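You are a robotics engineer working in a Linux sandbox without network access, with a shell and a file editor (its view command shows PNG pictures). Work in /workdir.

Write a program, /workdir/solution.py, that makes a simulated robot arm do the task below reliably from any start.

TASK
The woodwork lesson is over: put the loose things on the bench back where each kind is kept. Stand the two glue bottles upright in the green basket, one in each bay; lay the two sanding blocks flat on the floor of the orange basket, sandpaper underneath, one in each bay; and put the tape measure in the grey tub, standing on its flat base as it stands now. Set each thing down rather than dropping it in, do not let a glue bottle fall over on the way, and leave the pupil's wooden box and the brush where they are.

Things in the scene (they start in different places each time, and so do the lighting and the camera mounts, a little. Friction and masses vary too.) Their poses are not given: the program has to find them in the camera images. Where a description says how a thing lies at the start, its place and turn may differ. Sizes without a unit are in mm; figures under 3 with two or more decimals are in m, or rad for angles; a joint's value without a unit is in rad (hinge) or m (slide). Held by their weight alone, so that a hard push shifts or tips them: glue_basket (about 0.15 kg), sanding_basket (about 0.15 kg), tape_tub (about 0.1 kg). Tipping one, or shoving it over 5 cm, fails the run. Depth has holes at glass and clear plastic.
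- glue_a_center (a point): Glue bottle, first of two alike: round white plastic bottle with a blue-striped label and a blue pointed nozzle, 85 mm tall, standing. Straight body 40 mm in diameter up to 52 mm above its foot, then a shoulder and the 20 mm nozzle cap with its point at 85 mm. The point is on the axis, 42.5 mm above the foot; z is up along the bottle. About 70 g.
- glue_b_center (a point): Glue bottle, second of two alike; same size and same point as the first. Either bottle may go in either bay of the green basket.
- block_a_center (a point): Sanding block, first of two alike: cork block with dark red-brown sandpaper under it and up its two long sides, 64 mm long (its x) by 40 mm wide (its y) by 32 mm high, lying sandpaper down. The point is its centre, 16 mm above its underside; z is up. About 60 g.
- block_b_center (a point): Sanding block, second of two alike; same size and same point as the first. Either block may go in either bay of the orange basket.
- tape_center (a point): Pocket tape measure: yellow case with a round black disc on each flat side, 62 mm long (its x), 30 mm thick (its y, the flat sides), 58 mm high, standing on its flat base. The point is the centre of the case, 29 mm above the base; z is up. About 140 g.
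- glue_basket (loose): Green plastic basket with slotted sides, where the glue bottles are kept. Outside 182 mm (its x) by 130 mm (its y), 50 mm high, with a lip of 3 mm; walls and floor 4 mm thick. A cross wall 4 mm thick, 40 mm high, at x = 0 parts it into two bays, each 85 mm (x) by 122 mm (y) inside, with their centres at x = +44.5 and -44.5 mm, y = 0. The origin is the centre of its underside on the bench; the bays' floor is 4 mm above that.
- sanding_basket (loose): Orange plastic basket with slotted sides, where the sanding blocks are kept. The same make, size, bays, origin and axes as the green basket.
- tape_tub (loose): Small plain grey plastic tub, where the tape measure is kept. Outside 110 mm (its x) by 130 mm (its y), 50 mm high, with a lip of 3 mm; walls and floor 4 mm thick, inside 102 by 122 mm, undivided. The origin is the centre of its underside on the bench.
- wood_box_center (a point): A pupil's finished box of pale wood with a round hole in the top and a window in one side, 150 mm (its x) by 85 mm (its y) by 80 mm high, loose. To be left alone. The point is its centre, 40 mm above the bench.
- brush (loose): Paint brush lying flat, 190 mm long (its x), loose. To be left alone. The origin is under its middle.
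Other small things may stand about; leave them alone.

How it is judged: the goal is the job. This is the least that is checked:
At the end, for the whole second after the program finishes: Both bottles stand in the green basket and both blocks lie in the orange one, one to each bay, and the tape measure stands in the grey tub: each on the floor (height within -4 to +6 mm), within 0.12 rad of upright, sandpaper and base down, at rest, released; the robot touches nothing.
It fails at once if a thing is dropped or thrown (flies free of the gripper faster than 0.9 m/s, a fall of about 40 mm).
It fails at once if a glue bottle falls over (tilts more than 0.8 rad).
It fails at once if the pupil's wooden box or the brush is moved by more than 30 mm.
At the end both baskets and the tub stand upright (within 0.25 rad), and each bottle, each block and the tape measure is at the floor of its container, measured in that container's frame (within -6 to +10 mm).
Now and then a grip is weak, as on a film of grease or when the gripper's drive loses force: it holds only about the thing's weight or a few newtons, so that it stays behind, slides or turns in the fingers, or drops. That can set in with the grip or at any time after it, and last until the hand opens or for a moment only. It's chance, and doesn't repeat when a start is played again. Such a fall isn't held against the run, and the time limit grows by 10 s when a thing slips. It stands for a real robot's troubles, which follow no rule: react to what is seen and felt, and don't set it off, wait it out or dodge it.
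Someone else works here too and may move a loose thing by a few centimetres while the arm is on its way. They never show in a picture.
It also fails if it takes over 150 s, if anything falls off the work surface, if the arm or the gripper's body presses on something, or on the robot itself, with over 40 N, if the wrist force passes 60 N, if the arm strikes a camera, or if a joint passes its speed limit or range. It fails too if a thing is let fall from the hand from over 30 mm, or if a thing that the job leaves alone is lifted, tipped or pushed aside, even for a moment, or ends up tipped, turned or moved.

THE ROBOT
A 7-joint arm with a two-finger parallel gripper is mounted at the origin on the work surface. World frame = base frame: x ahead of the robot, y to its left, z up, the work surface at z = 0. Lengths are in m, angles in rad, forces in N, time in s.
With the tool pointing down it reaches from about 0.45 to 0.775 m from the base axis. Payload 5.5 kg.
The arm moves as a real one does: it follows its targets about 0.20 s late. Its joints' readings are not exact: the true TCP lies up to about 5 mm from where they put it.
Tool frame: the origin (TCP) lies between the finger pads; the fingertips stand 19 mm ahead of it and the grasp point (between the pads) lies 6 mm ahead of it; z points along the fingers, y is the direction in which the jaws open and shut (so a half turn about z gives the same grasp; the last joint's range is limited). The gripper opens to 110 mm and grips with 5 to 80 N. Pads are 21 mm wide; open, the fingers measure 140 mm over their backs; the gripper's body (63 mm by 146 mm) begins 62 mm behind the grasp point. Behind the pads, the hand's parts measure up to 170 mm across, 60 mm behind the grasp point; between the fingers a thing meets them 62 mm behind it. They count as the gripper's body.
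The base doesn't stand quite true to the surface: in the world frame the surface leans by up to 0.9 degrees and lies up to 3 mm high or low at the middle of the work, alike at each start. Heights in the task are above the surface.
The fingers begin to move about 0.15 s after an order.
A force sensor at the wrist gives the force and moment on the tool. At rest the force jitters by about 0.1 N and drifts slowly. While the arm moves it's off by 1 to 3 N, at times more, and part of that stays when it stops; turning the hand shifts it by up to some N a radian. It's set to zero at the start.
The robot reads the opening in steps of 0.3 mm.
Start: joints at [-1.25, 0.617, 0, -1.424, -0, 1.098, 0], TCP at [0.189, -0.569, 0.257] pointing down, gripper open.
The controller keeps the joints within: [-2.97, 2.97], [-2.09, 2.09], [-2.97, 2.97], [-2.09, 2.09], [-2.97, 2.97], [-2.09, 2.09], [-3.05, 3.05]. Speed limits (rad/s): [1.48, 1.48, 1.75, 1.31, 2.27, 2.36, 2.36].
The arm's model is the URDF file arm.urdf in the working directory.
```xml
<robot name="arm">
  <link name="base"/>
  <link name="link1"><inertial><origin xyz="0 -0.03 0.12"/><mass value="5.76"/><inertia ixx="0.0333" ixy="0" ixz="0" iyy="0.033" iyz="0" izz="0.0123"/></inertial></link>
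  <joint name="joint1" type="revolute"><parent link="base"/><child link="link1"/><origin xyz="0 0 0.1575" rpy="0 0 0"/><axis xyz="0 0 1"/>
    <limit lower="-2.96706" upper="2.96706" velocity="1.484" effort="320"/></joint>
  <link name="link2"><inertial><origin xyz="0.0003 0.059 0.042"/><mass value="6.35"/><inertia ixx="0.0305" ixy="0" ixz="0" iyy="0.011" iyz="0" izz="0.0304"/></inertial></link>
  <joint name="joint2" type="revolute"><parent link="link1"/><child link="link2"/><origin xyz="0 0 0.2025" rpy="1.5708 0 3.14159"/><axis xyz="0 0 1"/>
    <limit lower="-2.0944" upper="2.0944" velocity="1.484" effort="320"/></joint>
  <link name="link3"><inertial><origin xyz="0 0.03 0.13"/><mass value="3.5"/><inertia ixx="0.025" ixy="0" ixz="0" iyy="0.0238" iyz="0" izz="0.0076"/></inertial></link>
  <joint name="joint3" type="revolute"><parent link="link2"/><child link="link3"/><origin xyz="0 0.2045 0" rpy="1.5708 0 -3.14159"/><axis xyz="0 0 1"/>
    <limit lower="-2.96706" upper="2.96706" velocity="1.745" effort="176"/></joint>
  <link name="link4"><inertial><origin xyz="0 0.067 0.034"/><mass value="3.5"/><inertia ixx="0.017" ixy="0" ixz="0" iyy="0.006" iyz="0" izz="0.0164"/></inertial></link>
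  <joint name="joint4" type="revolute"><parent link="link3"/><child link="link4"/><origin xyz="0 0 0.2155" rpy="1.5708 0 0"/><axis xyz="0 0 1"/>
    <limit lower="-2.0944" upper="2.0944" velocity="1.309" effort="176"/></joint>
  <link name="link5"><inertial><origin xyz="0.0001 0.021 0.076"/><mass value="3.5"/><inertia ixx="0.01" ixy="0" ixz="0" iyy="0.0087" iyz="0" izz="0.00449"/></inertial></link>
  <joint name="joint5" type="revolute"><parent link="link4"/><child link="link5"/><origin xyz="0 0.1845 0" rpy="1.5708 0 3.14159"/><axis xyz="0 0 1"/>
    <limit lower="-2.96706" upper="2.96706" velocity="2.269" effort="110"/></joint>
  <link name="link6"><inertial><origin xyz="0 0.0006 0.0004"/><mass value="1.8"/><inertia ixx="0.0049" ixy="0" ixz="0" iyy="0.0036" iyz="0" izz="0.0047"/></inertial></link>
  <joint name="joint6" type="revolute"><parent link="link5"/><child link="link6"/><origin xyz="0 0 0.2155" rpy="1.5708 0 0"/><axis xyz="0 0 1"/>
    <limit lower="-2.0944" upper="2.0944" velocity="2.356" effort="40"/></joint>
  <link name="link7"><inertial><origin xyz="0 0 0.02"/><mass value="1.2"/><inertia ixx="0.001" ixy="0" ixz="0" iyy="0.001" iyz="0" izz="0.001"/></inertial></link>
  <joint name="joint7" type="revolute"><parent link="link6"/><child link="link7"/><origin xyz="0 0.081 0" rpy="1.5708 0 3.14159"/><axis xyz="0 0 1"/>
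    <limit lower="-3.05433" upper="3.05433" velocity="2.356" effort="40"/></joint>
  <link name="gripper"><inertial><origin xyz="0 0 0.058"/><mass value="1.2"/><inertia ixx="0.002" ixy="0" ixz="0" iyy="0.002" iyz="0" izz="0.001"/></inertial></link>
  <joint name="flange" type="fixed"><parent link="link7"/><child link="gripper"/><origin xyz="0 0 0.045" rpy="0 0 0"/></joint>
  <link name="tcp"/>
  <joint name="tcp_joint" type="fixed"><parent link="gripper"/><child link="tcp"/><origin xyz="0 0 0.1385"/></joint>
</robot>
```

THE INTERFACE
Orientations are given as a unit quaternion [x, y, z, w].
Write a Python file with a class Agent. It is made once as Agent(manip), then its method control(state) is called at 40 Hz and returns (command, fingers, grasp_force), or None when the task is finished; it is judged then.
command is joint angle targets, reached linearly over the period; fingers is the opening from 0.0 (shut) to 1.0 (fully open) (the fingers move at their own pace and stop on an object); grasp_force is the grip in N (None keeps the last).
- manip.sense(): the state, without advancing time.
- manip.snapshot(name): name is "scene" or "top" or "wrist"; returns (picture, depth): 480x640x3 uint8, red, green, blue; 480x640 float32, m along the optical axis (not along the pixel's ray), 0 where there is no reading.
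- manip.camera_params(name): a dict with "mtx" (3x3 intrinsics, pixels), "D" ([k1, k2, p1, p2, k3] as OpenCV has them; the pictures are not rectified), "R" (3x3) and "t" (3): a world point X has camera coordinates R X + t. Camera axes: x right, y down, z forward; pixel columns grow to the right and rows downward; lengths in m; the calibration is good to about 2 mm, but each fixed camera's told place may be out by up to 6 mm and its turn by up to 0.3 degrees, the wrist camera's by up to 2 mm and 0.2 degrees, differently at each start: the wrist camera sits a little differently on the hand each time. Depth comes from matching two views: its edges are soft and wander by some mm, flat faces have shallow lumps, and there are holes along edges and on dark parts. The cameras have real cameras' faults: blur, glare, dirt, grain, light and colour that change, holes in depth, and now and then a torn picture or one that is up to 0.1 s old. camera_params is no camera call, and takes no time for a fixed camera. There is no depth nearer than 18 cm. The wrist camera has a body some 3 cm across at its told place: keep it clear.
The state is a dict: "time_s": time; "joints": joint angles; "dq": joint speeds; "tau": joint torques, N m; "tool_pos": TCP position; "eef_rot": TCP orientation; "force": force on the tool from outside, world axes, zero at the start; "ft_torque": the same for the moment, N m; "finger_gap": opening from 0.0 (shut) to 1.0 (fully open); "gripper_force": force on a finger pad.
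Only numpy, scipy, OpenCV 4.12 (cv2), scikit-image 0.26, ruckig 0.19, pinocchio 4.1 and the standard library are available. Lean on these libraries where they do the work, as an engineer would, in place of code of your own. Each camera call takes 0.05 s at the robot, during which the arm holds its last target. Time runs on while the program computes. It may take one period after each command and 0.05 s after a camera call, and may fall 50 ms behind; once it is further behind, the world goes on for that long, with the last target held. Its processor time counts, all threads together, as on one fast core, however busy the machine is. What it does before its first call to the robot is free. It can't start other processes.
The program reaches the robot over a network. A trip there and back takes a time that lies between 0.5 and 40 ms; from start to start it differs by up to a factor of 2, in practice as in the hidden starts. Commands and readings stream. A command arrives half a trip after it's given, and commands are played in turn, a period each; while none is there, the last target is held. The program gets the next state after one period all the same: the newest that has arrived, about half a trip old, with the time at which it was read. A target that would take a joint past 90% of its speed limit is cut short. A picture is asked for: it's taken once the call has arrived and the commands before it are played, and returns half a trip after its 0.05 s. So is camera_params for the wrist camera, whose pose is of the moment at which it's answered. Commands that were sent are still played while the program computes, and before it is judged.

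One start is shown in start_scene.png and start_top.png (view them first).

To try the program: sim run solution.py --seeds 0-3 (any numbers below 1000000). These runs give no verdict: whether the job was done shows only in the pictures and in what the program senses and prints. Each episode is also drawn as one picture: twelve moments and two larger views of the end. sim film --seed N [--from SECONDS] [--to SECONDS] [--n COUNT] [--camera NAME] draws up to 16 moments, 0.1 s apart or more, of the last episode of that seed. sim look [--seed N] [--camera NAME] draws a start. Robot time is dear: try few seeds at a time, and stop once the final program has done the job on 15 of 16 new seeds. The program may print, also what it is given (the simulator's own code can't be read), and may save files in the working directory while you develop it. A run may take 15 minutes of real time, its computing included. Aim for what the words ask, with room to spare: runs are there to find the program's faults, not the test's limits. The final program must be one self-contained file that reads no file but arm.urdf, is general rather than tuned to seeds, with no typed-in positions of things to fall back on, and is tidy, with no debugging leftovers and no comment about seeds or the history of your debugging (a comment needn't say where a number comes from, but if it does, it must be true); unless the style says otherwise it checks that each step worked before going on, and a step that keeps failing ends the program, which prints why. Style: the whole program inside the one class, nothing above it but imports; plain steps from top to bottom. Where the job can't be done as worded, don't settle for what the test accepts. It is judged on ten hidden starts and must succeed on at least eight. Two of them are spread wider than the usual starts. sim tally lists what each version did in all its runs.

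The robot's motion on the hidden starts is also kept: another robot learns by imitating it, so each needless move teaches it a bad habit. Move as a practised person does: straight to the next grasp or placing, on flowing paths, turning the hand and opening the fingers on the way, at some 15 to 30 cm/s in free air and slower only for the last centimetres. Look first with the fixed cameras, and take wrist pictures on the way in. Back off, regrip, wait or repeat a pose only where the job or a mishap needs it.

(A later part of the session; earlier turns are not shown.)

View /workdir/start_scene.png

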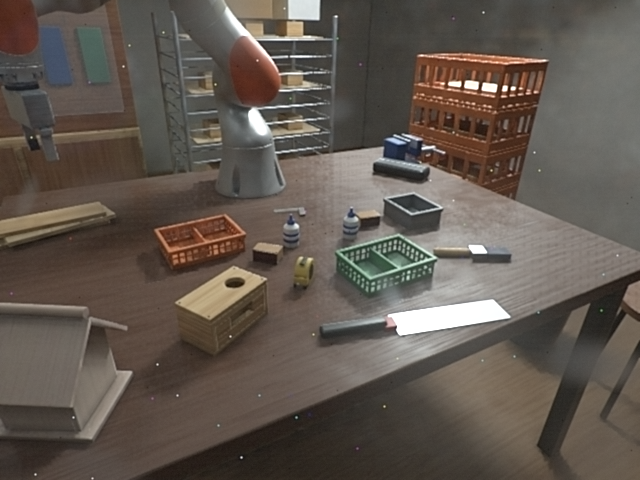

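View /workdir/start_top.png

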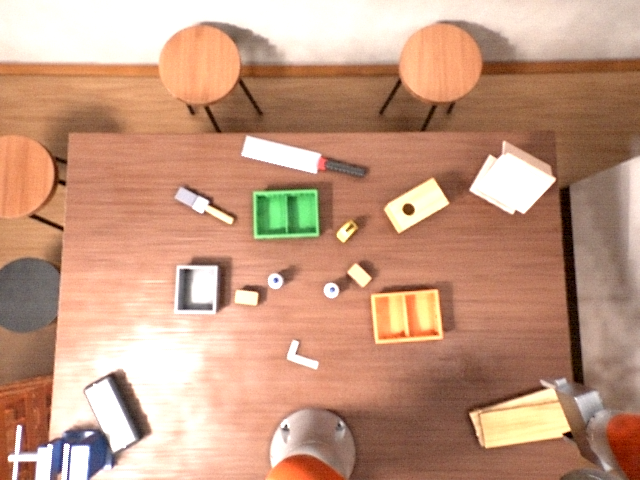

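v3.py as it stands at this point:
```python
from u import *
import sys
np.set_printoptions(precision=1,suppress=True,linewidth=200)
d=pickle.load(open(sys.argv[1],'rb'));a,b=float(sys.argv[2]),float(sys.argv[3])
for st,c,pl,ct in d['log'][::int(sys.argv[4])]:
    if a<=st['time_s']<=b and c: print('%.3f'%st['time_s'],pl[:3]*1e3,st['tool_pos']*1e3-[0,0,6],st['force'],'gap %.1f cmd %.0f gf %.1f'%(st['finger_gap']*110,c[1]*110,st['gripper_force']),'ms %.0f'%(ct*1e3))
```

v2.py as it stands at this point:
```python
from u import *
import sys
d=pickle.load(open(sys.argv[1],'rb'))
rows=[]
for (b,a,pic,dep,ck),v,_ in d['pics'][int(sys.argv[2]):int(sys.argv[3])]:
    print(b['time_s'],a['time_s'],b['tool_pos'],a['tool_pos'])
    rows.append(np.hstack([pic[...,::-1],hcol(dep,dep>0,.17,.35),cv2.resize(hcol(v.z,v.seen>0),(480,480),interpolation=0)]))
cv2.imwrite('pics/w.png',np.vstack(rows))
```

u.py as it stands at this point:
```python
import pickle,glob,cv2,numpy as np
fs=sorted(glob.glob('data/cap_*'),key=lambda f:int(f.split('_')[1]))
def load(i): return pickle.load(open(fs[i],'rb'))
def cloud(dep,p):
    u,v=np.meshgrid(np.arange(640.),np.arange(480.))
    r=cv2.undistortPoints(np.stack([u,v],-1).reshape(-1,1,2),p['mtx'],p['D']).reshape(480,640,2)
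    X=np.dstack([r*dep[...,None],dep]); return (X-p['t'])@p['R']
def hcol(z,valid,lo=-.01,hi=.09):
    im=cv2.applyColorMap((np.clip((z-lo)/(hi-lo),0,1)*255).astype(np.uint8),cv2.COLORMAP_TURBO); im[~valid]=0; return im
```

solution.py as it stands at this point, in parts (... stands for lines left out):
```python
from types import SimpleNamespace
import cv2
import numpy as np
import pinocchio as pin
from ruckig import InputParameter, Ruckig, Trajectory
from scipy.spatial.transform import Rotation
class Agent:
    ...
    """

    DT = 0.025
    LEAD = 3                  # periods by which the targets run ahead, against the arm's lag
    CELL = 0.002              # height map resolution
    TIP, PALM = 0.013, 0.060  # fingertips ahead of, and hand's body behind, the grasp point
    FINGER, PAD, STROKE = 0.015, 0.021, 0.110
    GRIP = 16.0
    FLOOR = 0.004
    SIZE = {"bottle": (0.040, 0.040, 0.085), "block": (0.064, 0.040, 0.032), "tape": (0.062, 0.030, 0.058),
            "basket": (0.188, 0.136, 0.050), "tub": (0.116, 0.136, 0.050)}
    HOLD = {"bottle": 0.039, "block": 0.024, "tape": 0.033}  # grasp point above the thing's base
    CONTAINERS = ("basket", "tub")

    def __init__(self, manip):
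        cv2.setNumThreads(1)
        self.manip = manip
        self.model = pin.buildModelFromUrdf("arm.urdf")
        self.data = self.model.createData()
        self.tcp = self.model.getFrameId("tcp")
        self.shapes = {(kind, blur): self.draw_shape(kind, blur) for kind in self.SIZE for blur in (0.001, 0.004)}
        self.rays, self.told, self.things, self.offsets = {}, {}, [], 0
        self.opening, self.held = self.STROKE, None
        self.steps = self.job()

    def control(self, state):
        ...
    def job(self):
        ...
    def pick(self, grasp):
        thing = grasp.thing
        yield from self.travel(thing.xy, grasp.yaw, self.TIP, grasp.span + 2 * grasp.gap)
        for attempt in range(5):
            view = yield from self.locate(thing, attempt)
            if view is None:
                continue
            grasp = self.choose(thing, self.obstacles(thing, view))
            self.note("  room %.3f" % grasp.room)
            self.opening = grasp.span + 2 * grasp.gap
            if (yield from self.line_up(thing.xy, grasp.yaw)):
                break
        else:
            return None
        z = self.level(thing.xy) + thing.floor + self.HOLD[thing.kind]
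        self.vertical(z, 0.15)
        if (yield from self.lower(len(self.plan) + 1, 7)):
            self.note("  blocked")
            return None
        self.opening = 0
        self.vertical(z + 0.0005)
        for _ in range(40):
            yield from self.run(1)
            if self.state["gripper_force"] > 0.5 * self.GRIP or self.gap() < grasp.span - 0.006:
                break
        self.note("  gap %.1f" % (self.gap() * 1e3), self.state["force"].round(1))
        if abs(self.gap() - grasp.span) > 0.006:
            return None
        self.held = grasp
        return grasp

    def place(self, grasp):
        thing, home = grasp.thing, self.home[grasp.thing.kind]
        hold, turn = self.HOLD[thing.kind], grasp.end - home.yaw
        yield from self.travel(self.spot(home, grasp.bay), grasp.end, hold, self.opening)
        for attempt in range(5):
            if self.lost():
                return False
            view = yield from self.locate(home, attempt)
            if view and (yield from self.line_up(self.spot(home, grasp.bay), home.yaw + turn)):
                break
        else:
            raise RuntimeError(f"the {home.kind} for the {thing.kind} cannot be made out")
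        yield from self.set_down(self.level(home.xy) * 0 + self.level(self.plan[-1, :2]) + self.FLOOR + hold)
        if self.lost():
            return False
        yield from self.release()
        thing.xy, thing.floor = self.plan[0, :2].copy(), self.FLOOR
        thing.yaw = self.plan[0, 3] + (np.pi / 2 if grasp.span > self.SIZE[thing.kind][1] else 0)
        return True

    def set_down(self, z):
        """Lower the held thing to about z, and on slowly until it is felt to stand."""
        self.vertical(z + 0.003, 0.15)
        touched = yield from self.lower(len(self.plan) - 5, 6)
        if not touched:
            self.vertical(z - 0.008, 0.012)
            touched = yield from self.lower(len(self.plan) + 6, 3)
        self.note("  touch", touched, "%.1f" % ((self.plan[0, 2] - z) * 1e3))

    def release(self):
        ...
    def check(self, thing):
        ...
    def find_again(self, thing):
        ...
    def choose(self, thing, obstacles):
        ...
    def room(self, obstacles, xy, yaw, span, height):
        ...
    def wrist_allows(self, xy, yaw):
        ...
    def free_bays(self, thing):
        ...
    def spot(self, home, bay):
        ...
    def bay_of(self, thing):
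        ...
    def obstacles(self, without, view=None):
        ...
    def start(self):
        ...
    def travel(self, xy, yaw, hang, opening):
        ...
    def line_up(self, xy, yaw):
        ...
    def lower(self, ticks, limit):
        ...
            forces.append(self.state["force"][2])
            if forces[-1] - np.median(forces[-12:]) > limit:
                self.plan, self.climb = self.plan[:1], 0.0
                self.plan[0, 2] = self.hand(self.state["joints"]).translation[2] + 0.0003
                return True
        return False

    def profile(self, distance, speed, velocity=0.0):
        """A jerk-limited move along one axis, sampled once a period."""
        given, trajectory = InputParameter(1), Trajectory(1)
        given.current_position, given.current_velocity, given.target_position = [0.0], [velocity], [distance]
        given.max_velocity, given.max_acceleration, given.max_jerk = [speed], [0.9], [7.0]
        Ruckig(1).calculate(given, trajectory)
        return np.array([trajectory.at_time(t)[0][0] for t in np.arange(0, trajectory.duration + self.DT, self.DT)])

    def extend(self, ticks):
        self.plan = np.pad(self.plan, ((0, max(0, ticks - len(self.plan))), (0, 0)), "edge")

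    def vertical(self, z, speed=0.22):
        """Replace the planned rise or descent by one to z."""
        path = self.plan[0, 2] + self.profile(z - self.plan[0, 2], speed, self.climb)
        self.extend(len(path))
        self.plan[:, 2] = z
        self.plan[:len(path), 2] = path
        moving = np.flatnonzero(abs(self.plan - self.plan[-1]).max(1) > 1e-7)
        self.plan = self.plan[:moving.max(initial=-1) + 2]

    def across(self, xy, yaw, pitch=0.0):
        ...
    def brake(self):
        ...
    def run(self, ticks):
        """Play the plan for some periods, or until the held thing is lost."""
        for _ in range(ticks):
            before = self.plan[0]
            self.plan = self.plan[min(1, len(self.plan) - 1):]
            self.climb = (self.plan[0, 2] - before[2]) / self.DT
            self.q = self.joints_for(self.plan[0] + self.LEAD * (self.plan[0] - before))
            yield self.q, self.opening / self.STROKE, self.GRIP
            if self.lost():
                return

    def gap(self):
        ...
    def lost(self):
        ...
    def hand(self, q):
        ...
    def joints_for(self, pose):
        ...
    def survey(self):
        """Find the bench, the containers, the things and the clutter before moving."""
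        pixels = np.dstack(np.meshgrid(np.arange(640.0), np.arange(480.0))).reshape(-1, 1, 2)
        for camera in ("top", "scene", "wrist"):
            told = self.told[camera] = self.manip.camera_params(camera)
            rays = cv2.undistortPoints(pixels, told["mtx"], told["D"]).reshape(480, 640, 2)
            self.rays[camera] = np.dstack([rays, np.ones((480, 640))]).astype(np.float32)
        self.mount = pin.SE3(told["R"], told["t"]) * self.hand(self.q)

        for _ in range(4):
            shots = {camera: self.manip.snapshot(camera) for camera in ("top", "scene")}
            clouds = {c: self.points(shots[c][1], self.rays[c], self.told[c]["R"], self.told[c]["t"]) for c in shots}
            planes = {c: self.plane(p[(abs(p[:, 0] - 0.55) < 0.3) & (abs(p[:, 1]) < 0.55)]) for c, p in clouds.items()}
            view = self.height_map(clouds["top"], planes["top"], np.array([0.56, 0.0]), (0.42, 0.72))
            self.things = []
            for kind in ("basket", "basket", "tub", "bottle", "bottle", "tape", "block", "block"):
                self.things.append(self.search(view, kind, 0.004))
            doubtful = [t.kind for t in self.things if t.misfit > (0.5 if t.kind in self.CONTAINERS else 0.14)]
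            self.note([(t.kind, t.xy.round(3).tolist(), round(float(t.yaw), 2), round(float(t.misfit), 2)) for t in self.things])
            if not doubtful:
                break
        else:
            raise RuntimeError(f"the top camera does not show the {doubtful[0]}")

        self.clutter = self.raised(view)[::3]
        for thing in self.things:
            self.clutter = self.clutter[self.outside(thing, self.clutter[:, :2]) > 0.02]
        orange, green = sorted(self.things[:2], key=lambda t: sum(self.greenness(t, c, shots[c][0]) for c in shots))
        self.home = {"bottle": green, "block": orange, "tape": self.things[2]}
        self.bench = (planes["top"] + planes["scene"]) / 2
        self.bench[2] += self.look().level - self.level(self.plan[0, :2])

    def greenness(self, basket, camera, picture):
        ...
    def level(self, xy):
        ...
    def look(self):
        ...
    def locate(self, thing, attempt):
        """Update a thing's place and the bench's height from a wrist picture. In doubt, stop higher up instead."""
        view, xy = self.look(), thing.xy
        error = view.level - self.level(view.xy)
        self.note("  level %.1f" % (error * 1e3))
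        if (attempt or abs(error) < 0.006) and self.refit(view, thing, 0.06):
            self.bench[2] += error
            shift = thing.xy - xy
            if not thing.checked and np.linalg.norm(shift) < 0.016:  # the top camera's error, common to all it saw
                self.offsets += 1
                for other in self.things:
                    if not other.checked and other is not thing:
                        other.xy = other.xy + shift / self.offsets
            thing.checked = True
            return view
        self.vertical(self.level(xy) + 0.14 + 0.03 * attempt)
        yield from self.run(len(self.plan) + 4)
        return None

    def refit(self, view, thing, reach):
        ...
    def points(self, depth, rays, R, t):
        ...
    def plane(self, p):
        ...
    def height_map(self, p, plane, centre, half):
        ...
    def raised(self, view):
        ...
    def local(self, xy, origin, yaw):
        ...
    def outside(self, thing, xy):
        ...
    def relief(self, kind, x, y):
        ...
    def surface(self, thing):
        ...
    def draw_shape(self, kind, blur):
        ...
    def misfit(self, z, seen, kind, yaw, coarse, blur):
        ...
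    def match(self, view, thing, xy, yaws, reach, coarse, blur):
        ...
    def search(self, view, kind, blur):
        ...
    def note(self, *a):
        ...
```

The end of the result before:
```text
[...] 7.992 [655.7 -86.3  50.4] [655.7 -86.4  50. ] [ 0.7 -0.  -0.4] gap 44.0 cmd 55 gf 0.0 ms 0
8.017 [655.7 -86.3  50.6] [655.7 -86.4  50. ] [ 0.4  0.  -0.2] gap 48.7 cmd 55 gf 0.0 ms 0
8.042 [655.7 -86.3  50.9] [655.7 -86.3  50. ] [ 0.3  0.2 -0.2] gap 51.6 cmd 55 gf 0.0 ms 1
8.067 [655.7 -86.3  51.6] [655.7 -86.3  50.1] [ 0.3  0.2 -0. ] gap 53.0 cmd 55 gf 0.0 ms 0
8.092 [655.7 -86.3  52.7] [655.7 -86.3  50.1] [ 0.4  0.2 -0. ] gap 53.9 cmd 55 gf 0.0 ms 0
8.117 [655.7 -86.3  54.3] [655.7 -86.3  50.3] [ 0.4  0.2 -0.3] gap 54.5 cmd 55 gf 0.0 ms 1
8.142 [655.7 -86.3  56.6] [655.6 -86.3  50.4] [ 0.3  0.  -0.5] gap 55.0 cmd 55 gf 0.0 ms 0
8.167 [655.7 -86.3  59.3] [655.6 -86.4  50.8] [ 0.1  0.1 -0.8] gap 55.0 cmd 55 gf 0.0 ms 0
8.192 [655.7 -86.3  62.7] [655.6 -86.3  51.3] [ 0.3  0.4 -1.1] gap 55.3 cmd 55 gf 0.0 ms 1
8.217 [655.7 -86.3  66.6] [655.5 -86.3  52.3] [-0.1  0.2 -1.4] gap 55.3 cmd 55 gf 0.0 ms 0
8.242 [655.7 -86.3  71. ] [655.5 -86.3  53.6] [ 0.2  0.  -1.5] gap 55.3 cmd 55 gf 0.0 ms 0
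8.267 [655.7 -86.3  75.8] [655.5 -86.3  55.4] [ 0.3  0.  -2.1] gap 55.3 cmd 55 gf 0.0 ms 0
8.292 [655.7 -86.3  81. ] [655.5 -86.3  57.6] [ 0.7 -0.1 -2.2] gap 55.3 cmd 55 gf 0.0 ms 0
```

```bash
cd /workdir; python3 - <<'E'
s=open('solution.py').read()
def rep(a,b):
    global s
    assert s.count(a)==1,a
    s=s.replace(a,b)
rep("self.level(home.xy) * 0 + ","")
rep('''        self.vertical(z + 0.003, 0.15)
        touched = yield from self.lower(len(self.plan) - 5, 6)
        if not touched:
            self.vertical(z - 0.008, 0.012)
            touched = yield from self.lower(len(self.plan) + 6, 3)
''','''        ticks = self.vertical(z + 0.004, 0.15, creep=0.010)
        touched = yield from self.lower(ticks, 6)
        if not touched:
            self.grip = self.GRIP / 2
            touched = (yield from self.lower(7, 4)) or (yield from self.lower(len(self.plan) + 4, 1.5))
''')
rep("def profile(self, distance, speed, velocity=0.0):","def profile(self, distance, speed, velocity=0.0, end_velocity=0.0):")
rep("        given.max_velocity,","        given.target_velocity = [end_velocity]\n        given.max_velocity,")
rep('''    def vertical(self, z, speed=0.22):
        """Replace the planned rise or descent by one to z."""
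        path = self.plan[0, 2] + self.profile(z - self.plan[0, 2], speed, self.climb)
''','''    def vertical(self, z, speed=0.22, creep=0.0):
        """Replace the planned rise or descent by one to z, then creep on by some distance; return the periods to z."""
        path = self.plan[0, 2] + self.profile(z - self.plan[0, 2], speed, self.climb, -self.CREEP * bool(creep))
        ticks = len(path)
        path = np.r_[path, path[-1] - np.arange(0, creep, self.CREEP * self.DT)[1:]]
''')
rep("self.plan[:, 2] = z\n","self.plan[:, 2] = path[-1]\n")
rep("+ 2]\n","+ 2]\n        return ticks\n")
rep("    GRIP = 16.0\n","    GRIP = 16.0\n    CREEP = 0.012\n")
rep("self.STROKE, self.GRIP\n","self.STROKE, self.grip\n")
rep("self.opening, self.held = self.STROKE, None","self.opening, self.grip, self.held = self.STROKE, self.GRIP, None")
rep("        self.opening = 0\n","        self.opening, self.grip = 0, self.GRIP\n")
rep('''        self.bench[2] += self.look().level - self.level(self.plan[0, :2])
''','''        self.doubt = np.diag([0.0025, 0.0025, 0.01]) ** 2
        self.update_bench(self.look())

    def update_bench(self, view):
        """Kalman step: fold the bench's height under the hand into its plane."""
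        a = np.r_[view.xy, 1]
        self.doubt[2, 2] += 0.001 ** 2
        gain = self.doubt @ a / (a @ self.doubt @ a + 0.0006 ** 2)
        self.bench += gain * (view.level - self.bench @ a)
        self.doubt -= np.outer(gain, a @ self.doubt)
''')
rep('''        if (attempt or abs(error) < 0.006) and self.refit(view, thing, 0.06):
            self.bench[2] += error
''','''        if abs(error) > 0.004:  # an old picture shows the bench too low
            yield from self.run(1)
            view = max(view, self.look(), key=lambda v: v.level)
            self.note("  again %.1f" % ((view.level - self.level(view.xy)) * 1e3))
        if self.refit(view, thing, 0.06):
            self.update_bench(view)
''')
open('solution.py','w').write(s)
E
sed -i 's/0.6\*s.GRIP/0.6*s.grip/g' wrap.txt; cat solution.py wrap.txt > dev.py; sim run dev.py --seeds 4-11 > o.txt; grep -E "^seed.*:|peaks|WEAK|LOST|Giv|Every|data/|again|blocked|Error" o.txt; grep -o "touch.*" o.txt | tr '\n' ' '; grep -o "level.*" o.txt | cut -c6- | tr '\n' ' '
```

```text
seed 4: ran (39.81 s, 0.37 s of it while the program computed)
  peaks (forces smoothed over 0.04 s; joint_speed as a share of its limit): {'wrist_N': 17.16, 'joint_speed': 0.65}
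    Everything is put away.
    data/run_20741.pkl
seed 5: ran (36.68 s, 0.37 s of it while the program computed)
  peaks (forces smoothed over 0.04 s; joint_speed as a share of its limit): {'wrist_N': 14.31, 'joint_speed': 0.67}
    24.18 WEAK 7.225487704854459
    Everything is put away.
    data/run_20743.pkl
seed 6: ran (40.67 s, 0.47 s of it while the program computed)
  peaks (forces smoothed over 0.04 s; joint_speed as a share of its limit): {'wrist_N': 17.34, 'joint_speed': 0.64}
    Everything is put away.
    data/run_20744.pkl
seed 7: ran (20.4 s, 0.37 s of it while the program computed)
  peaks (forces smoothed over 0.04 s; joint_speed as a share of its limit): {'wrist_N': 15.97, 'joint_speed': 0.65}
    17.88 WEAK 8.789870738983154
    18.03 LOST tape 0.021726244343891404
    Giving up: lost
    data/run_20747.pkl
seed 8: ran (39.45 s, 0.36 s of it while the program computed)
  peaks (forces smoothed over 0.04 s; joint_speed as a share of its limit): {'wrist_N': 15.22, 'joint_speed': 0.56}; upsets: ['glue_a was moved 16 mm at 5.7 s']
    Everything is put away.
    data/run_23763.pkl
seed 9: ran (39.33 s, 0.37 s of it while the program computed)
  peaks (forces smoothed over 0.04 s; joint_speed as a share of its limit): {'wrist_N': 16.26, 'joint_speed': 0.7}; upsets: ['glue_a was moved 22 mm at 2.5 s']
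    Everything is put away.
    data/run_24142.pkl
seed 10: ran (39.41 s, 0.42 s of it while the program computed)
  peaks (forces smoothed over 0.04 s; joint_speed as a share of its limit): {'wrist_N': 15.43, 'joint_speed': 0.66}
    Everything is put away.
    data/run_24166.pkl
seed 11: ran (37.43 s, 0.39 s of it while the program computed)
  peaks (forces smoothed over 0.04 s; joint_speed as a share of its limit): {'wrist_N': 14.05, 'joint_speed': 0.74}
    2.73   again 0.7
    Everything is put away.
    data/run_24180.pkl
seed 4 drawn, picture: /workdir/pics/film_39_4.png
seed 5 drawn, picture: /workdir/pics/film_39_5.png
seed 6 drawn, picture: /workdir/pics/film_39_6.png
seed 7 drawn, picture: /workdir/pics/film_39_7.png
seed 8 drawn, picture: /workdir/pics/film_39_8.png
seed 9 drawn, picture: /workdir/pics/film_39_9.png
seed 10 drawn, picture: /workdir/pics/film_39_10.png
seed 11 drawn, picture: /workdir/pics/film_39_11.png
touch True 0.1 touch True 1.8 touch True 0.7 touch True 1.3 touch True 1.1 touch True 0.8 touch True 2.2 touch True 1.3 touch True 5.5 touch True 1.1 touch True 1.9 touch True 0.8 touch True 0.7 touch True 1.9 touch True 1.2 touch True 1.1 touch True 1.4 touch True -4.7 touch True 0.1 touch True 1.1 touch True 1.2 touch True 1.5 touch True 0.1 touch True 1.1 touch True 0.9 touch True 1.2 touch True 0.7 touch True 1.2 touch True 1.4 touch True 1.1 touch True 0.4 touch True 0.9 touch True 1.6 touch True -0.4 touch True 1.2 touch True 1.0 touch True 2.2  0.2  1.4  -0.8  0.2  -1.1  2.7  -1.7  0.8  0.9  0.7  1.2  0.3  0.3  -0.1  -0.7  -0.0  -0.3  0.7  -0.8  0.6  1.0  0.4  -0.8  0.7  -0.1  -0.1  0.7  0.3  -1.1  -0.2  -0.5  0.7  -0.3  0.4  -0.2  0.1  0.8  -1.4  -0.4  1.9  -0.2  -0.0  -1.3  0.1  0.3  -0.1  -1.6  -1.2  2.3  -1.1  -0.0  -0.5  0.1  -0.1  0.4  0.6  0.4  -2.0  1.1  -0.3  -0.2  -0.4  0.7  -1.4  0.9  0.4  0.4  -6.9  -1.0  0.6  0.8  1.0  -2.0  0.2  2.0  -0.7  -0.0
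```

```bash
cd /workdir; python3 v3.py data/run_20747.pkl 17.0 18.6 2; python3 v3.py data/run_20743.pkl 23.8 26.6 3; grep -A70 "^seed 5" o.txt | sed -n 20,42p; python3 v2.py data/run_20747.pkl -2 99; sim film --seed 7 --from 17 --to 19 --n 12
```

View /workdir/pics/w.png

```text
17.033 [515.4 186.   33. ] [515.3 186.   35.8] [-0.   0.1 -1.5] gap 55.9 cmd 56 gf 0.0 ms 0
17.083 [515.4 186.   33.1] [515.3 186.   34.4] [ 0.1  0.1 -0.9] gap 55.9 cmd 0 gf 0.0 ms 0
17.133 [515.4 186.   33.5] [515.4 186.   33.8] [-0.1  0.1 -0.5] gap 55.9 cmd 0 gf 0.0 ms 0
17.183 [515.4 186.   33.5] [515.4 186.   33.5] [-0.  -0.1 -0.1] gap 55.9 cmd 0 gf 0.0 ms 0
17.233 [515.4 186.   33.5] [515.4 186.   33.5] [-0.2 -0.2 -0.2] gap 55.9 cmd 0 gf 0.0 ms 0
17.283 [515.4 186.   33.5] [515.4 186.   33.5] [-0.  -0.3 -0.1] gap 46.9 cmd 0 gf 0.0 ms 0
17.333 [515.4 186.   33.5] [515.4 186.1  33.6] [-6.5 -1.1  2.3] gap 30.1 cmd 0 gf 0.4 ms 0
17.383 [515.4 186.   33.7] [515.4 186.   33.6] [-0.2 -0.1  0.7] gap 29.8 cmd 0 gf 15.9 ms 0
17.433 [515.4 186.   34.7] [515.4 186.   33.6] [-0.3 -0.2  1.1] gap 29.8 cmd 0 gf 15.9 ms 0
17.483 [515.4 186.   37.4] [515.4 186.   33.6] [ 0.1 -0.1 -1.2] gap 29.8 cmd 0 gf 15.9 ms 0
17.533 [515.4 186.   42.4] [515.3 186.   33.9] [-0.2  0.1 -2.4] gap 29.8 cmd 0 gf 15.9 ms 0
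17.583 [515.4 186.   49.7] [515.3 186.   35.1] [-0.1 -0.  -2.7] gap 29.8 cmd 0 gf 15.9 ms 0
17.633 [515.4 186.   58.9] [515.2 185.9  37.9] [ 0.2 -0.4 -3.3] gap 29.8 cmd 0 gf 15.9 ms 0
17.683 [515.4 186.   69.5] [515.2 186.   42.6] [ 0.2 -0.5 -3.5] gap 29.8 cmd 0 gf 15.9 ms 0
17.733 [515.3 186.5  80.5] [515.2 186.   49.4] [ 0.3 -0.1 -3.1] gap 29.8 cmd 0 gf 15.9 ms 0
17.783 [515.1 188.3  91.5] [515.4 186.   57.9] [ 0.6  0.7 -3.2] gap 29.8 cmd 0 gf 15.9 ms 0
17.833 [514.6 192.1 102.5] [515.5 186.3  67.7] [ 0.7 -1.  -2.9] gap 29.8 cmd 0 gf 15.9 ms 0
17.883 [513.7 198.2 113.4] [515.6 187.   78.1] [ 0.1 -1.1 -1.8] gap 29.8 cmd 0 gf 8.8 ms 0
17.933 [512.6 206.4 123.8] [515.4 188.9  88.7] [ 1.2 -1.7 -0.6] gap 29.8 cmd 0 gf 6.7 ms 0
17.983 [511.2 216.9 132.7] [515.1 192.6  99.5] [ 1.  -2.9  0.3] gap 29.8 cmd 0 gf 6.5 ms 0
18.033 [509.5 229.4 140. ] [514.4 198.3 110.2] [ 1.3 -2.8  1.3] gap 21.7 cmd 90 gf 0.0 ms 0
18.083 [508.  240.1 147.8] [513.5 206.1 120.2] [ 0.8 -2.1  0.4] gap 7.5 cmd 90 gf 0.0 ms 1
18.133 [507.  247.9 156.9] [512.3 215.9 129. ] [-0.7 -1.3 -0.5] gap 2.6 cmd 90 gf 0.0 ms 0
18.183 [506.3 252.9 167.3] [510.8 226.8 137.1] [ 0.2  1.4 -0.9] gap 0.9 cmd 90 gf 0.0 ms 0
18.233 [506.  255.  178.2] [509.3 236.6 145.5] [ 0.1  1.8 -0. ] gap 3.5 cmd 90 gf 0.0 ms 0
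18.283 [506.  255.  189.2] [508.2 244.3 154.7] [-0.9  2.1 -1. ] gap 17.4 cmd 90 gf 0.0 ms 0
18.333 [506.  255.  200.2] [507.3 249.7 164.7] [-1.5  2.4 -1.1] gap 35.9 cmd 90 gf 0.0 ms 0
18.383 [506. 255. 211.] [506.9 252.6 175.4] [-0.1  2.2 -0.4] gap 55.9 cmd 90 gf 0.0 ms 0
18.433 [506.  255.  220.9] [506.7 253.9 186.2] [-0.5  0.5  1.1] gap 75.6 cmd 90 gf 0.0 ms 0
18.483 [506.  255.  228.9] [506.7 254.5 197.1] [-0.4  0.4  0.6] gap 84.9 cmd 90 gf 0.0 ms 0
18.533 [506.  255.  234.6] [506.6 254.8 207.6] [0.4 0.8 1.6] gap 88.4 cmd 90 gf 0.0 ms 0
18.583 [506.  255.  238.1] [506.6 255.  217.2] [-0.2  0.   1.2] gap 89.5 cmd 90 gf 0.0 ms 0
23.858 [431.5 158.9  39.4] [431.5 158.9  39.4] [-1.4 -0.2  3. ] gap 39.4 cmd 0 gf 16.0 ms 1
23.933 [431.5 158.9  40.6] [431.6 158.9  39.4] [-0.2 -0.4  1.6] gap 39.4 cmd 0 gf 16.0 ms 0
24.008 [431.5 158.9  45.5] [431.5 158.9  39.6] [-0.1 -0.4 -1.2] gap 39.4 cmd 0 gf 16.0 ms 0
24.083 [431.5 158.9  55.5] [431.4 158.8  41.4] [-0.1 -0.8 -2.4] gap 39.4 cmd 0 gf 16.0 ms 0
24.158 [431.5 158.9  70. ] [431.4 158.9  46.8] [-0.4 -1.1 -3. ] gap 39.1 cmd 0 gf 16.0 ms 0
24.233 [431.5 158.9  86.4] [431.5 158.9  56.6] [-0.5  0.3 -3.4] gap 39.1 cmd 0 gf 16.0 ms 0
24.308 [432.  158.7 102.9] [431.7 159.   70.2] [ 0.6  0.7 -1.6] gap 39.1 cmd 0 gf 16.0 ms 0
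24.383 [435.2 157.6 119.4] [432.  159.   85.7] [-0.1 -0.9 -0.6] gap 39.1 cmd 0 gf 16.0 ms 0
24.458 [443.1 154.8 135.5] [433.1 158.7 101.8] [-0.5  1.1 -1.5] gap 39.1 cmd 0 gf 16.0 ms 0
24.533 [455.6 150.3 149. ] [436.9 157.5 117.9] [-2.   0.1 -1.4] gap 39.1 cmd 0 gf 16.0 ms 0
24.608 [471.6 144.5 157.7] [444.9 154.8 133.3] [-1.1  1.1  0.1] gap 39.1 cmd 0 gf 16.0 ms 0
24.683 [488.6 138.4 161.5] [457.1 150.6 146.1] [-0.   1.   0.1] gap 39.1 cmd 0 gf 16.0 ms 0
24.758 [505.6 132.3 162.1] [472.2 145.3 154.7] [0.1 0.7 0.3] gap 39.1 cmd 0 gf 16.0 ms 0
24.833 [522.6 126.2 162.1] [488.4 139.5 159.2] [ 0.1 -0.6  0.8] gap 39.1 cmd 0 gf 16.0 ms 0
24.908 [539.6 120.1 162.1] [505.  133.5 161. ] [ 0.5  0.1 -0.3] gap 39.1 cmd 0 gf 16.0 ms 0
24.983 [556.6 114.  162.1] [521.8 127.5 161.7] [0.3 0.4 0.5] gap 39.1 cmd 0 gf 16.0 ms 0
25.058 [572.5 108.3 162.1] [538.7 121.3 161.9] [ 0.1  0.7 -1.3] gap 39.1 cmd 0 gf 16.0 ms 0
25.133 [584.8 103.9 162.1] [555.5 115.3 162.1] [ 0.9 -1.5  0.7] gap 39.1 cmd 0 gf 16.0 ms 0
25.208 [592.3 101.2 160.9] [570.8 109.6 162.2] [ 2.2 -1.7 -0.5] gap 39.1 cmd 0 gf 16.0 ms 0
25.283 [595.3 100.1 156. ] [582.5 105.2 161.9] [ 2.  -1.1 -0.4] gap 39.1 cmd 0 gf 16.0 ms 0
25.358 [595.7 100.  147.8] [590.1 102.3 160.1] [ 2.5 -0.5  1.1] gap 39.1 cmd 0 gf 16.0 ms 1
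25.433 [595.7 100.  138.8] [593.7 100.8 155.2] [ 1.5 -0.6  0.7] gap 39.1 cmd 0 gf 16.0 ms 0
25.575 [595.3  99.7 129.3] [595.3 100.1 140.7] [ 0.7  0.2 -1.9] gap 39.1 cmd 0 gf 16.0 ms 0
25.650 [594.7  99.1 118.3] [595.5 100.  134.5] [1.3 0.1 0. ] gap 39.1 cmd 0 gf 16.0 ms 0
25.725 [594.7  99.1 107. ] [595.3  99.6 127. ] [0.8 0.4 0.7] gap 39.1 cmd 0 gf 16.0 ms 0
25.800 [594.7  99.1  95.8] [595.   99.3 117.5] [ 0.5 -1.  -0.6] gap 39.1 cmd 0 gf 16.0 ms 0
25.875 [594.7  99.1  84.5] [595.   99.2 107.1] [ 0.5 -0.1  0. ] gap 39.1 cmd 0 gf 16.0 ms 0
25.950 [594.7  99.1  73.3] [594.9  99.2  96.2] [-0.2 -0.6 -0.5] gap 39.1 cmd 0 gf 16.0 ms 0
26.025 [594.7  99.1  62.4] [594.9  99.1  85.2] [ 0.  -0.5  0. ] gap 39.1 cmd 0 gf 16.0 ms 1
26.100 [594.7  99.1  54.4] [594.9  99.2  74.1] [-0.2 -0.3 -0.5] gap 39.1 cmd 0 gf 16.0 ms 0
26.175 [594.7  99.1  50.8] [594.8  99.1  63.9] [-0.2  0.  -1.1] gap 39.1 cmd 0 gf 16.0 ms 0
26.250 [594.7  99.1  49.7] [594.7  99.1  56.4] [-0.2  0.1 -2.3] gap 39.1 cmd 0 gf 16.0 ms 0
26.325 [594.7  99.1  48.8] [594.6  99.1  52.4] [ 0.3  0.  -1.5] gap 39.4 cmd 0 gf 8.0 ms 1
26.400 [594.7  99.1  51.4] [594.7  99.2  50.6] [-3.2 -0.1 15. ] gap 39.4 cmd 55 gf 8.0 ms 0
26.475 [594.7  99.1  51.4] [594.8  99.1  49.9] [-3.5  0.  14.4] gap 39.4 cmd 55 gf 8.0 ms 0
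26.550 [594.7  99.1  51.4] [594.8  99.1  50.2] [ 0.5 -0.1 -0.4] gap 40.0 cmd 55 gf 0.0 ms 0
    12.14   refit tub [3.  3.8] 0.009 misfit 0.089
    13.23   touch True 2.2
    14.11   refit tape [-0.9 -1. ] 0.042 misfit 0.022
    14.11 block room 0.027 span 0.040 yaw 0.17 end 1.38
    15.72   level -0.7
    15.72   refit block [-0.8  1.8] -0.030 misfit 0.018
    15.72   room 0.025
    16.98   gap 39.7 [-0.5 -0.2  5.4]
    19.50   level -0.0
    19.50   refit basket [-0.6  0.6] -0.005 misfit 0.131
    20.82   touch True 1.3
    21.62   refit block [-1.  -2.5] 0.005 misfit 0.014
    21.62 bottle room 0.065 span 0.040 yaw 1.37 end 1.48
    22.68   level -0.3
    22.68   refit bottle [1.2 2. ] 0.000 misfit 0.039
    22.68   room 0.064
    23.86   gap 39.4 [-1.4 -0.2  3. ]
    24.18 WEAK 7.225487704854459
    25.46   level 0.7
    25.46   refit basket [-1.1 -0.8] -0.004 misfit 0.161
    26.38   touch True 5.5
    27.25   refit bottle [-0.4 -0.2] 0.000 misfit 0.046
    27.25 block room 0.065 span 0.040 yaw 2.71 end 1.37
16.075 16.1583 [0.515809   0.18469743 0.1547138 ] [0.51497137 0.18559039 0.14597998]
19.0083 19.0917 [0.50602086 0.25504938 0.24581998] [0.50601428 0.25503864 0.24591669]
picture: /workdir/pics/part_0_7.png
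```

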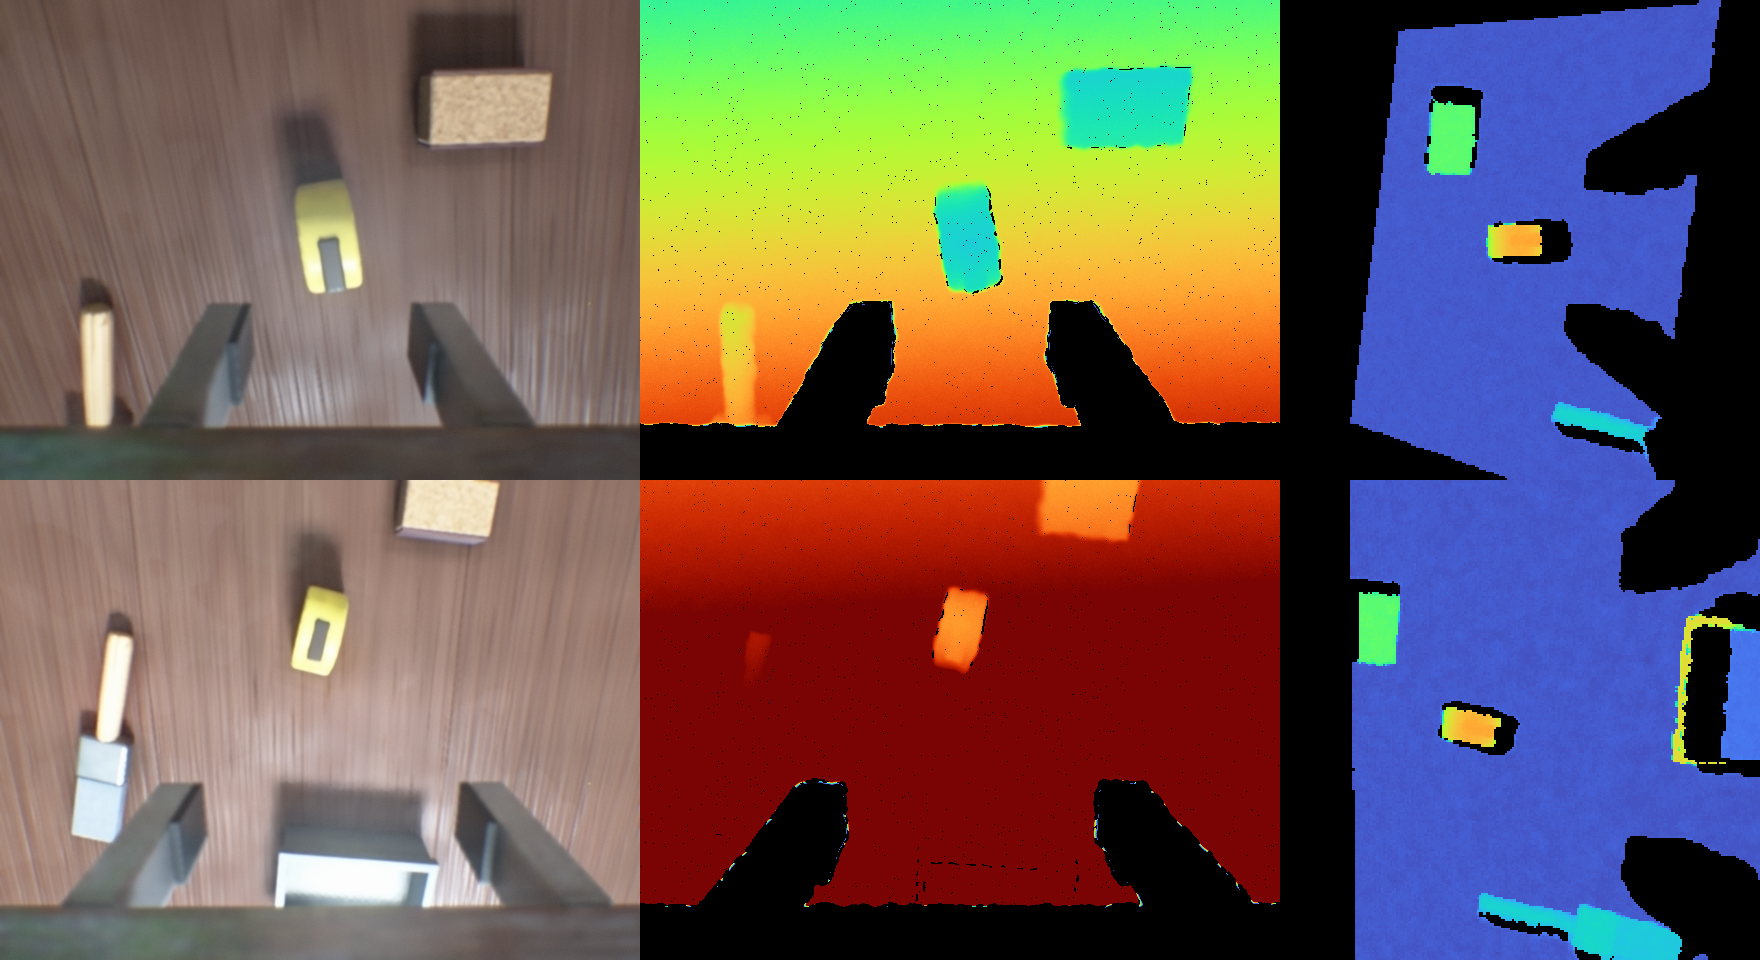

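```bash
cd /workdir; cat > v4.py <<'E'
from u import *
import sys
d=pickle.load(open(sys.argv[1],'rb'))
t=np.array([l[0]['time_s'] for l in d['log']]);p=np.array([l[0]['tool_pos'] for l in d['log']]);g=np.array([l[0]['finger_gap'] for l in d['log']])
k=np.r_[True,np.diff(t)>1e-4];t,p,g=t[k],p[k],g[k]
v=np.linalg.norm(np.gradient(p,t,axis=0),axis=1)
im=np.full((900,1800,3),255,np.uint8)
for y in (0,.1,.2,.3):cv2.line(im,(0,int(380-y*1100)),(1800,int(380-y*1100)),(200,200,200))
X=t/t[-1]*1790
for a,c in((v,(0,0,255)),(p[:,2],(255,0,0)),(g*.11,(0,160,0))):cv2.polylines(im,[np.int32(np.c_[X,380-a*1100])],False,c,1,16)
s=np.r_[0,np.cumsum(np.linalg.norm(np.diff(p[:,:2],axis=0),axis=1))]
for r in (0,1):cv2.polylines(im,[np.int32(np.c_[s*900-r*1800,640+r*250-p[:,2]*900])],False,(0,0,0),1,16)
cv2.imwrite('pics/m.png',im);print(t[-1],s[-1])
E
python3 v4.py data/run_24166.pkl
cat > t4.py <<'E'
from u import *
for f in sorted(glob.glob('data/run_2*')):
    d=pickle.load(open(f,'rb'));o=[]
    for (b,a,pic,dep,_),v,_ in d['pics'][1:]:
        if a['gripper_force']>1: continue
        h=np.percentile(v.z[103:117,103:117],95)
        o.append('%.1f'%(h*1e3)+('(%.2f)'%(np.median(pic[215:255,305:335,1])/np.median(pic[...,1])) if h<.04 else ''))
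    print(*o)
E
python3 t4.py
```

View /workdir/pics/m.png

```text
38.0083 3.3364139984531285
80.1 82.9 76.9 82.9 32.6(1.74) 36.3(1.54) 59.4 63.4 32.6(1.75) 36.5(1.66)
78.2 82.0 59.0 63.5 32.7(2.54) 36.7(2.46) 79.7 87.2 32.8(2.49) 36.7(2.40)
32.5(1.57) 36.6(1.55) 78.8 82.8 78.3 81.2 32.6(1.60) 36.5(1.75) 59.4 63.4
77.2 82.9 83.2 84.1 59.9 1.2(1.26)
80.4 80.5 71.3 82.9 80.3 58.0 63.2 32.5(2.07) 36.5(2.28) 32.4(2.00) 36.4(2.17)
58.8 80.5 84.0 77.9 86.5 32.7(1.98) 36.3(1.99) 32.7(2.51) 36.6(2.08) 59.6 63.4
79.1 75.4 78.8 81.0 32.7(2.00) 36.2(2.16) 32.8(2.16) 36.7(2.16) 59.6 63.5
76.1 79.0 83.8 79.0 82.6 59.6 63.4 32.7(1.77) 36.1(1.65) 32.7(1.70) 36.6(1.49)
```

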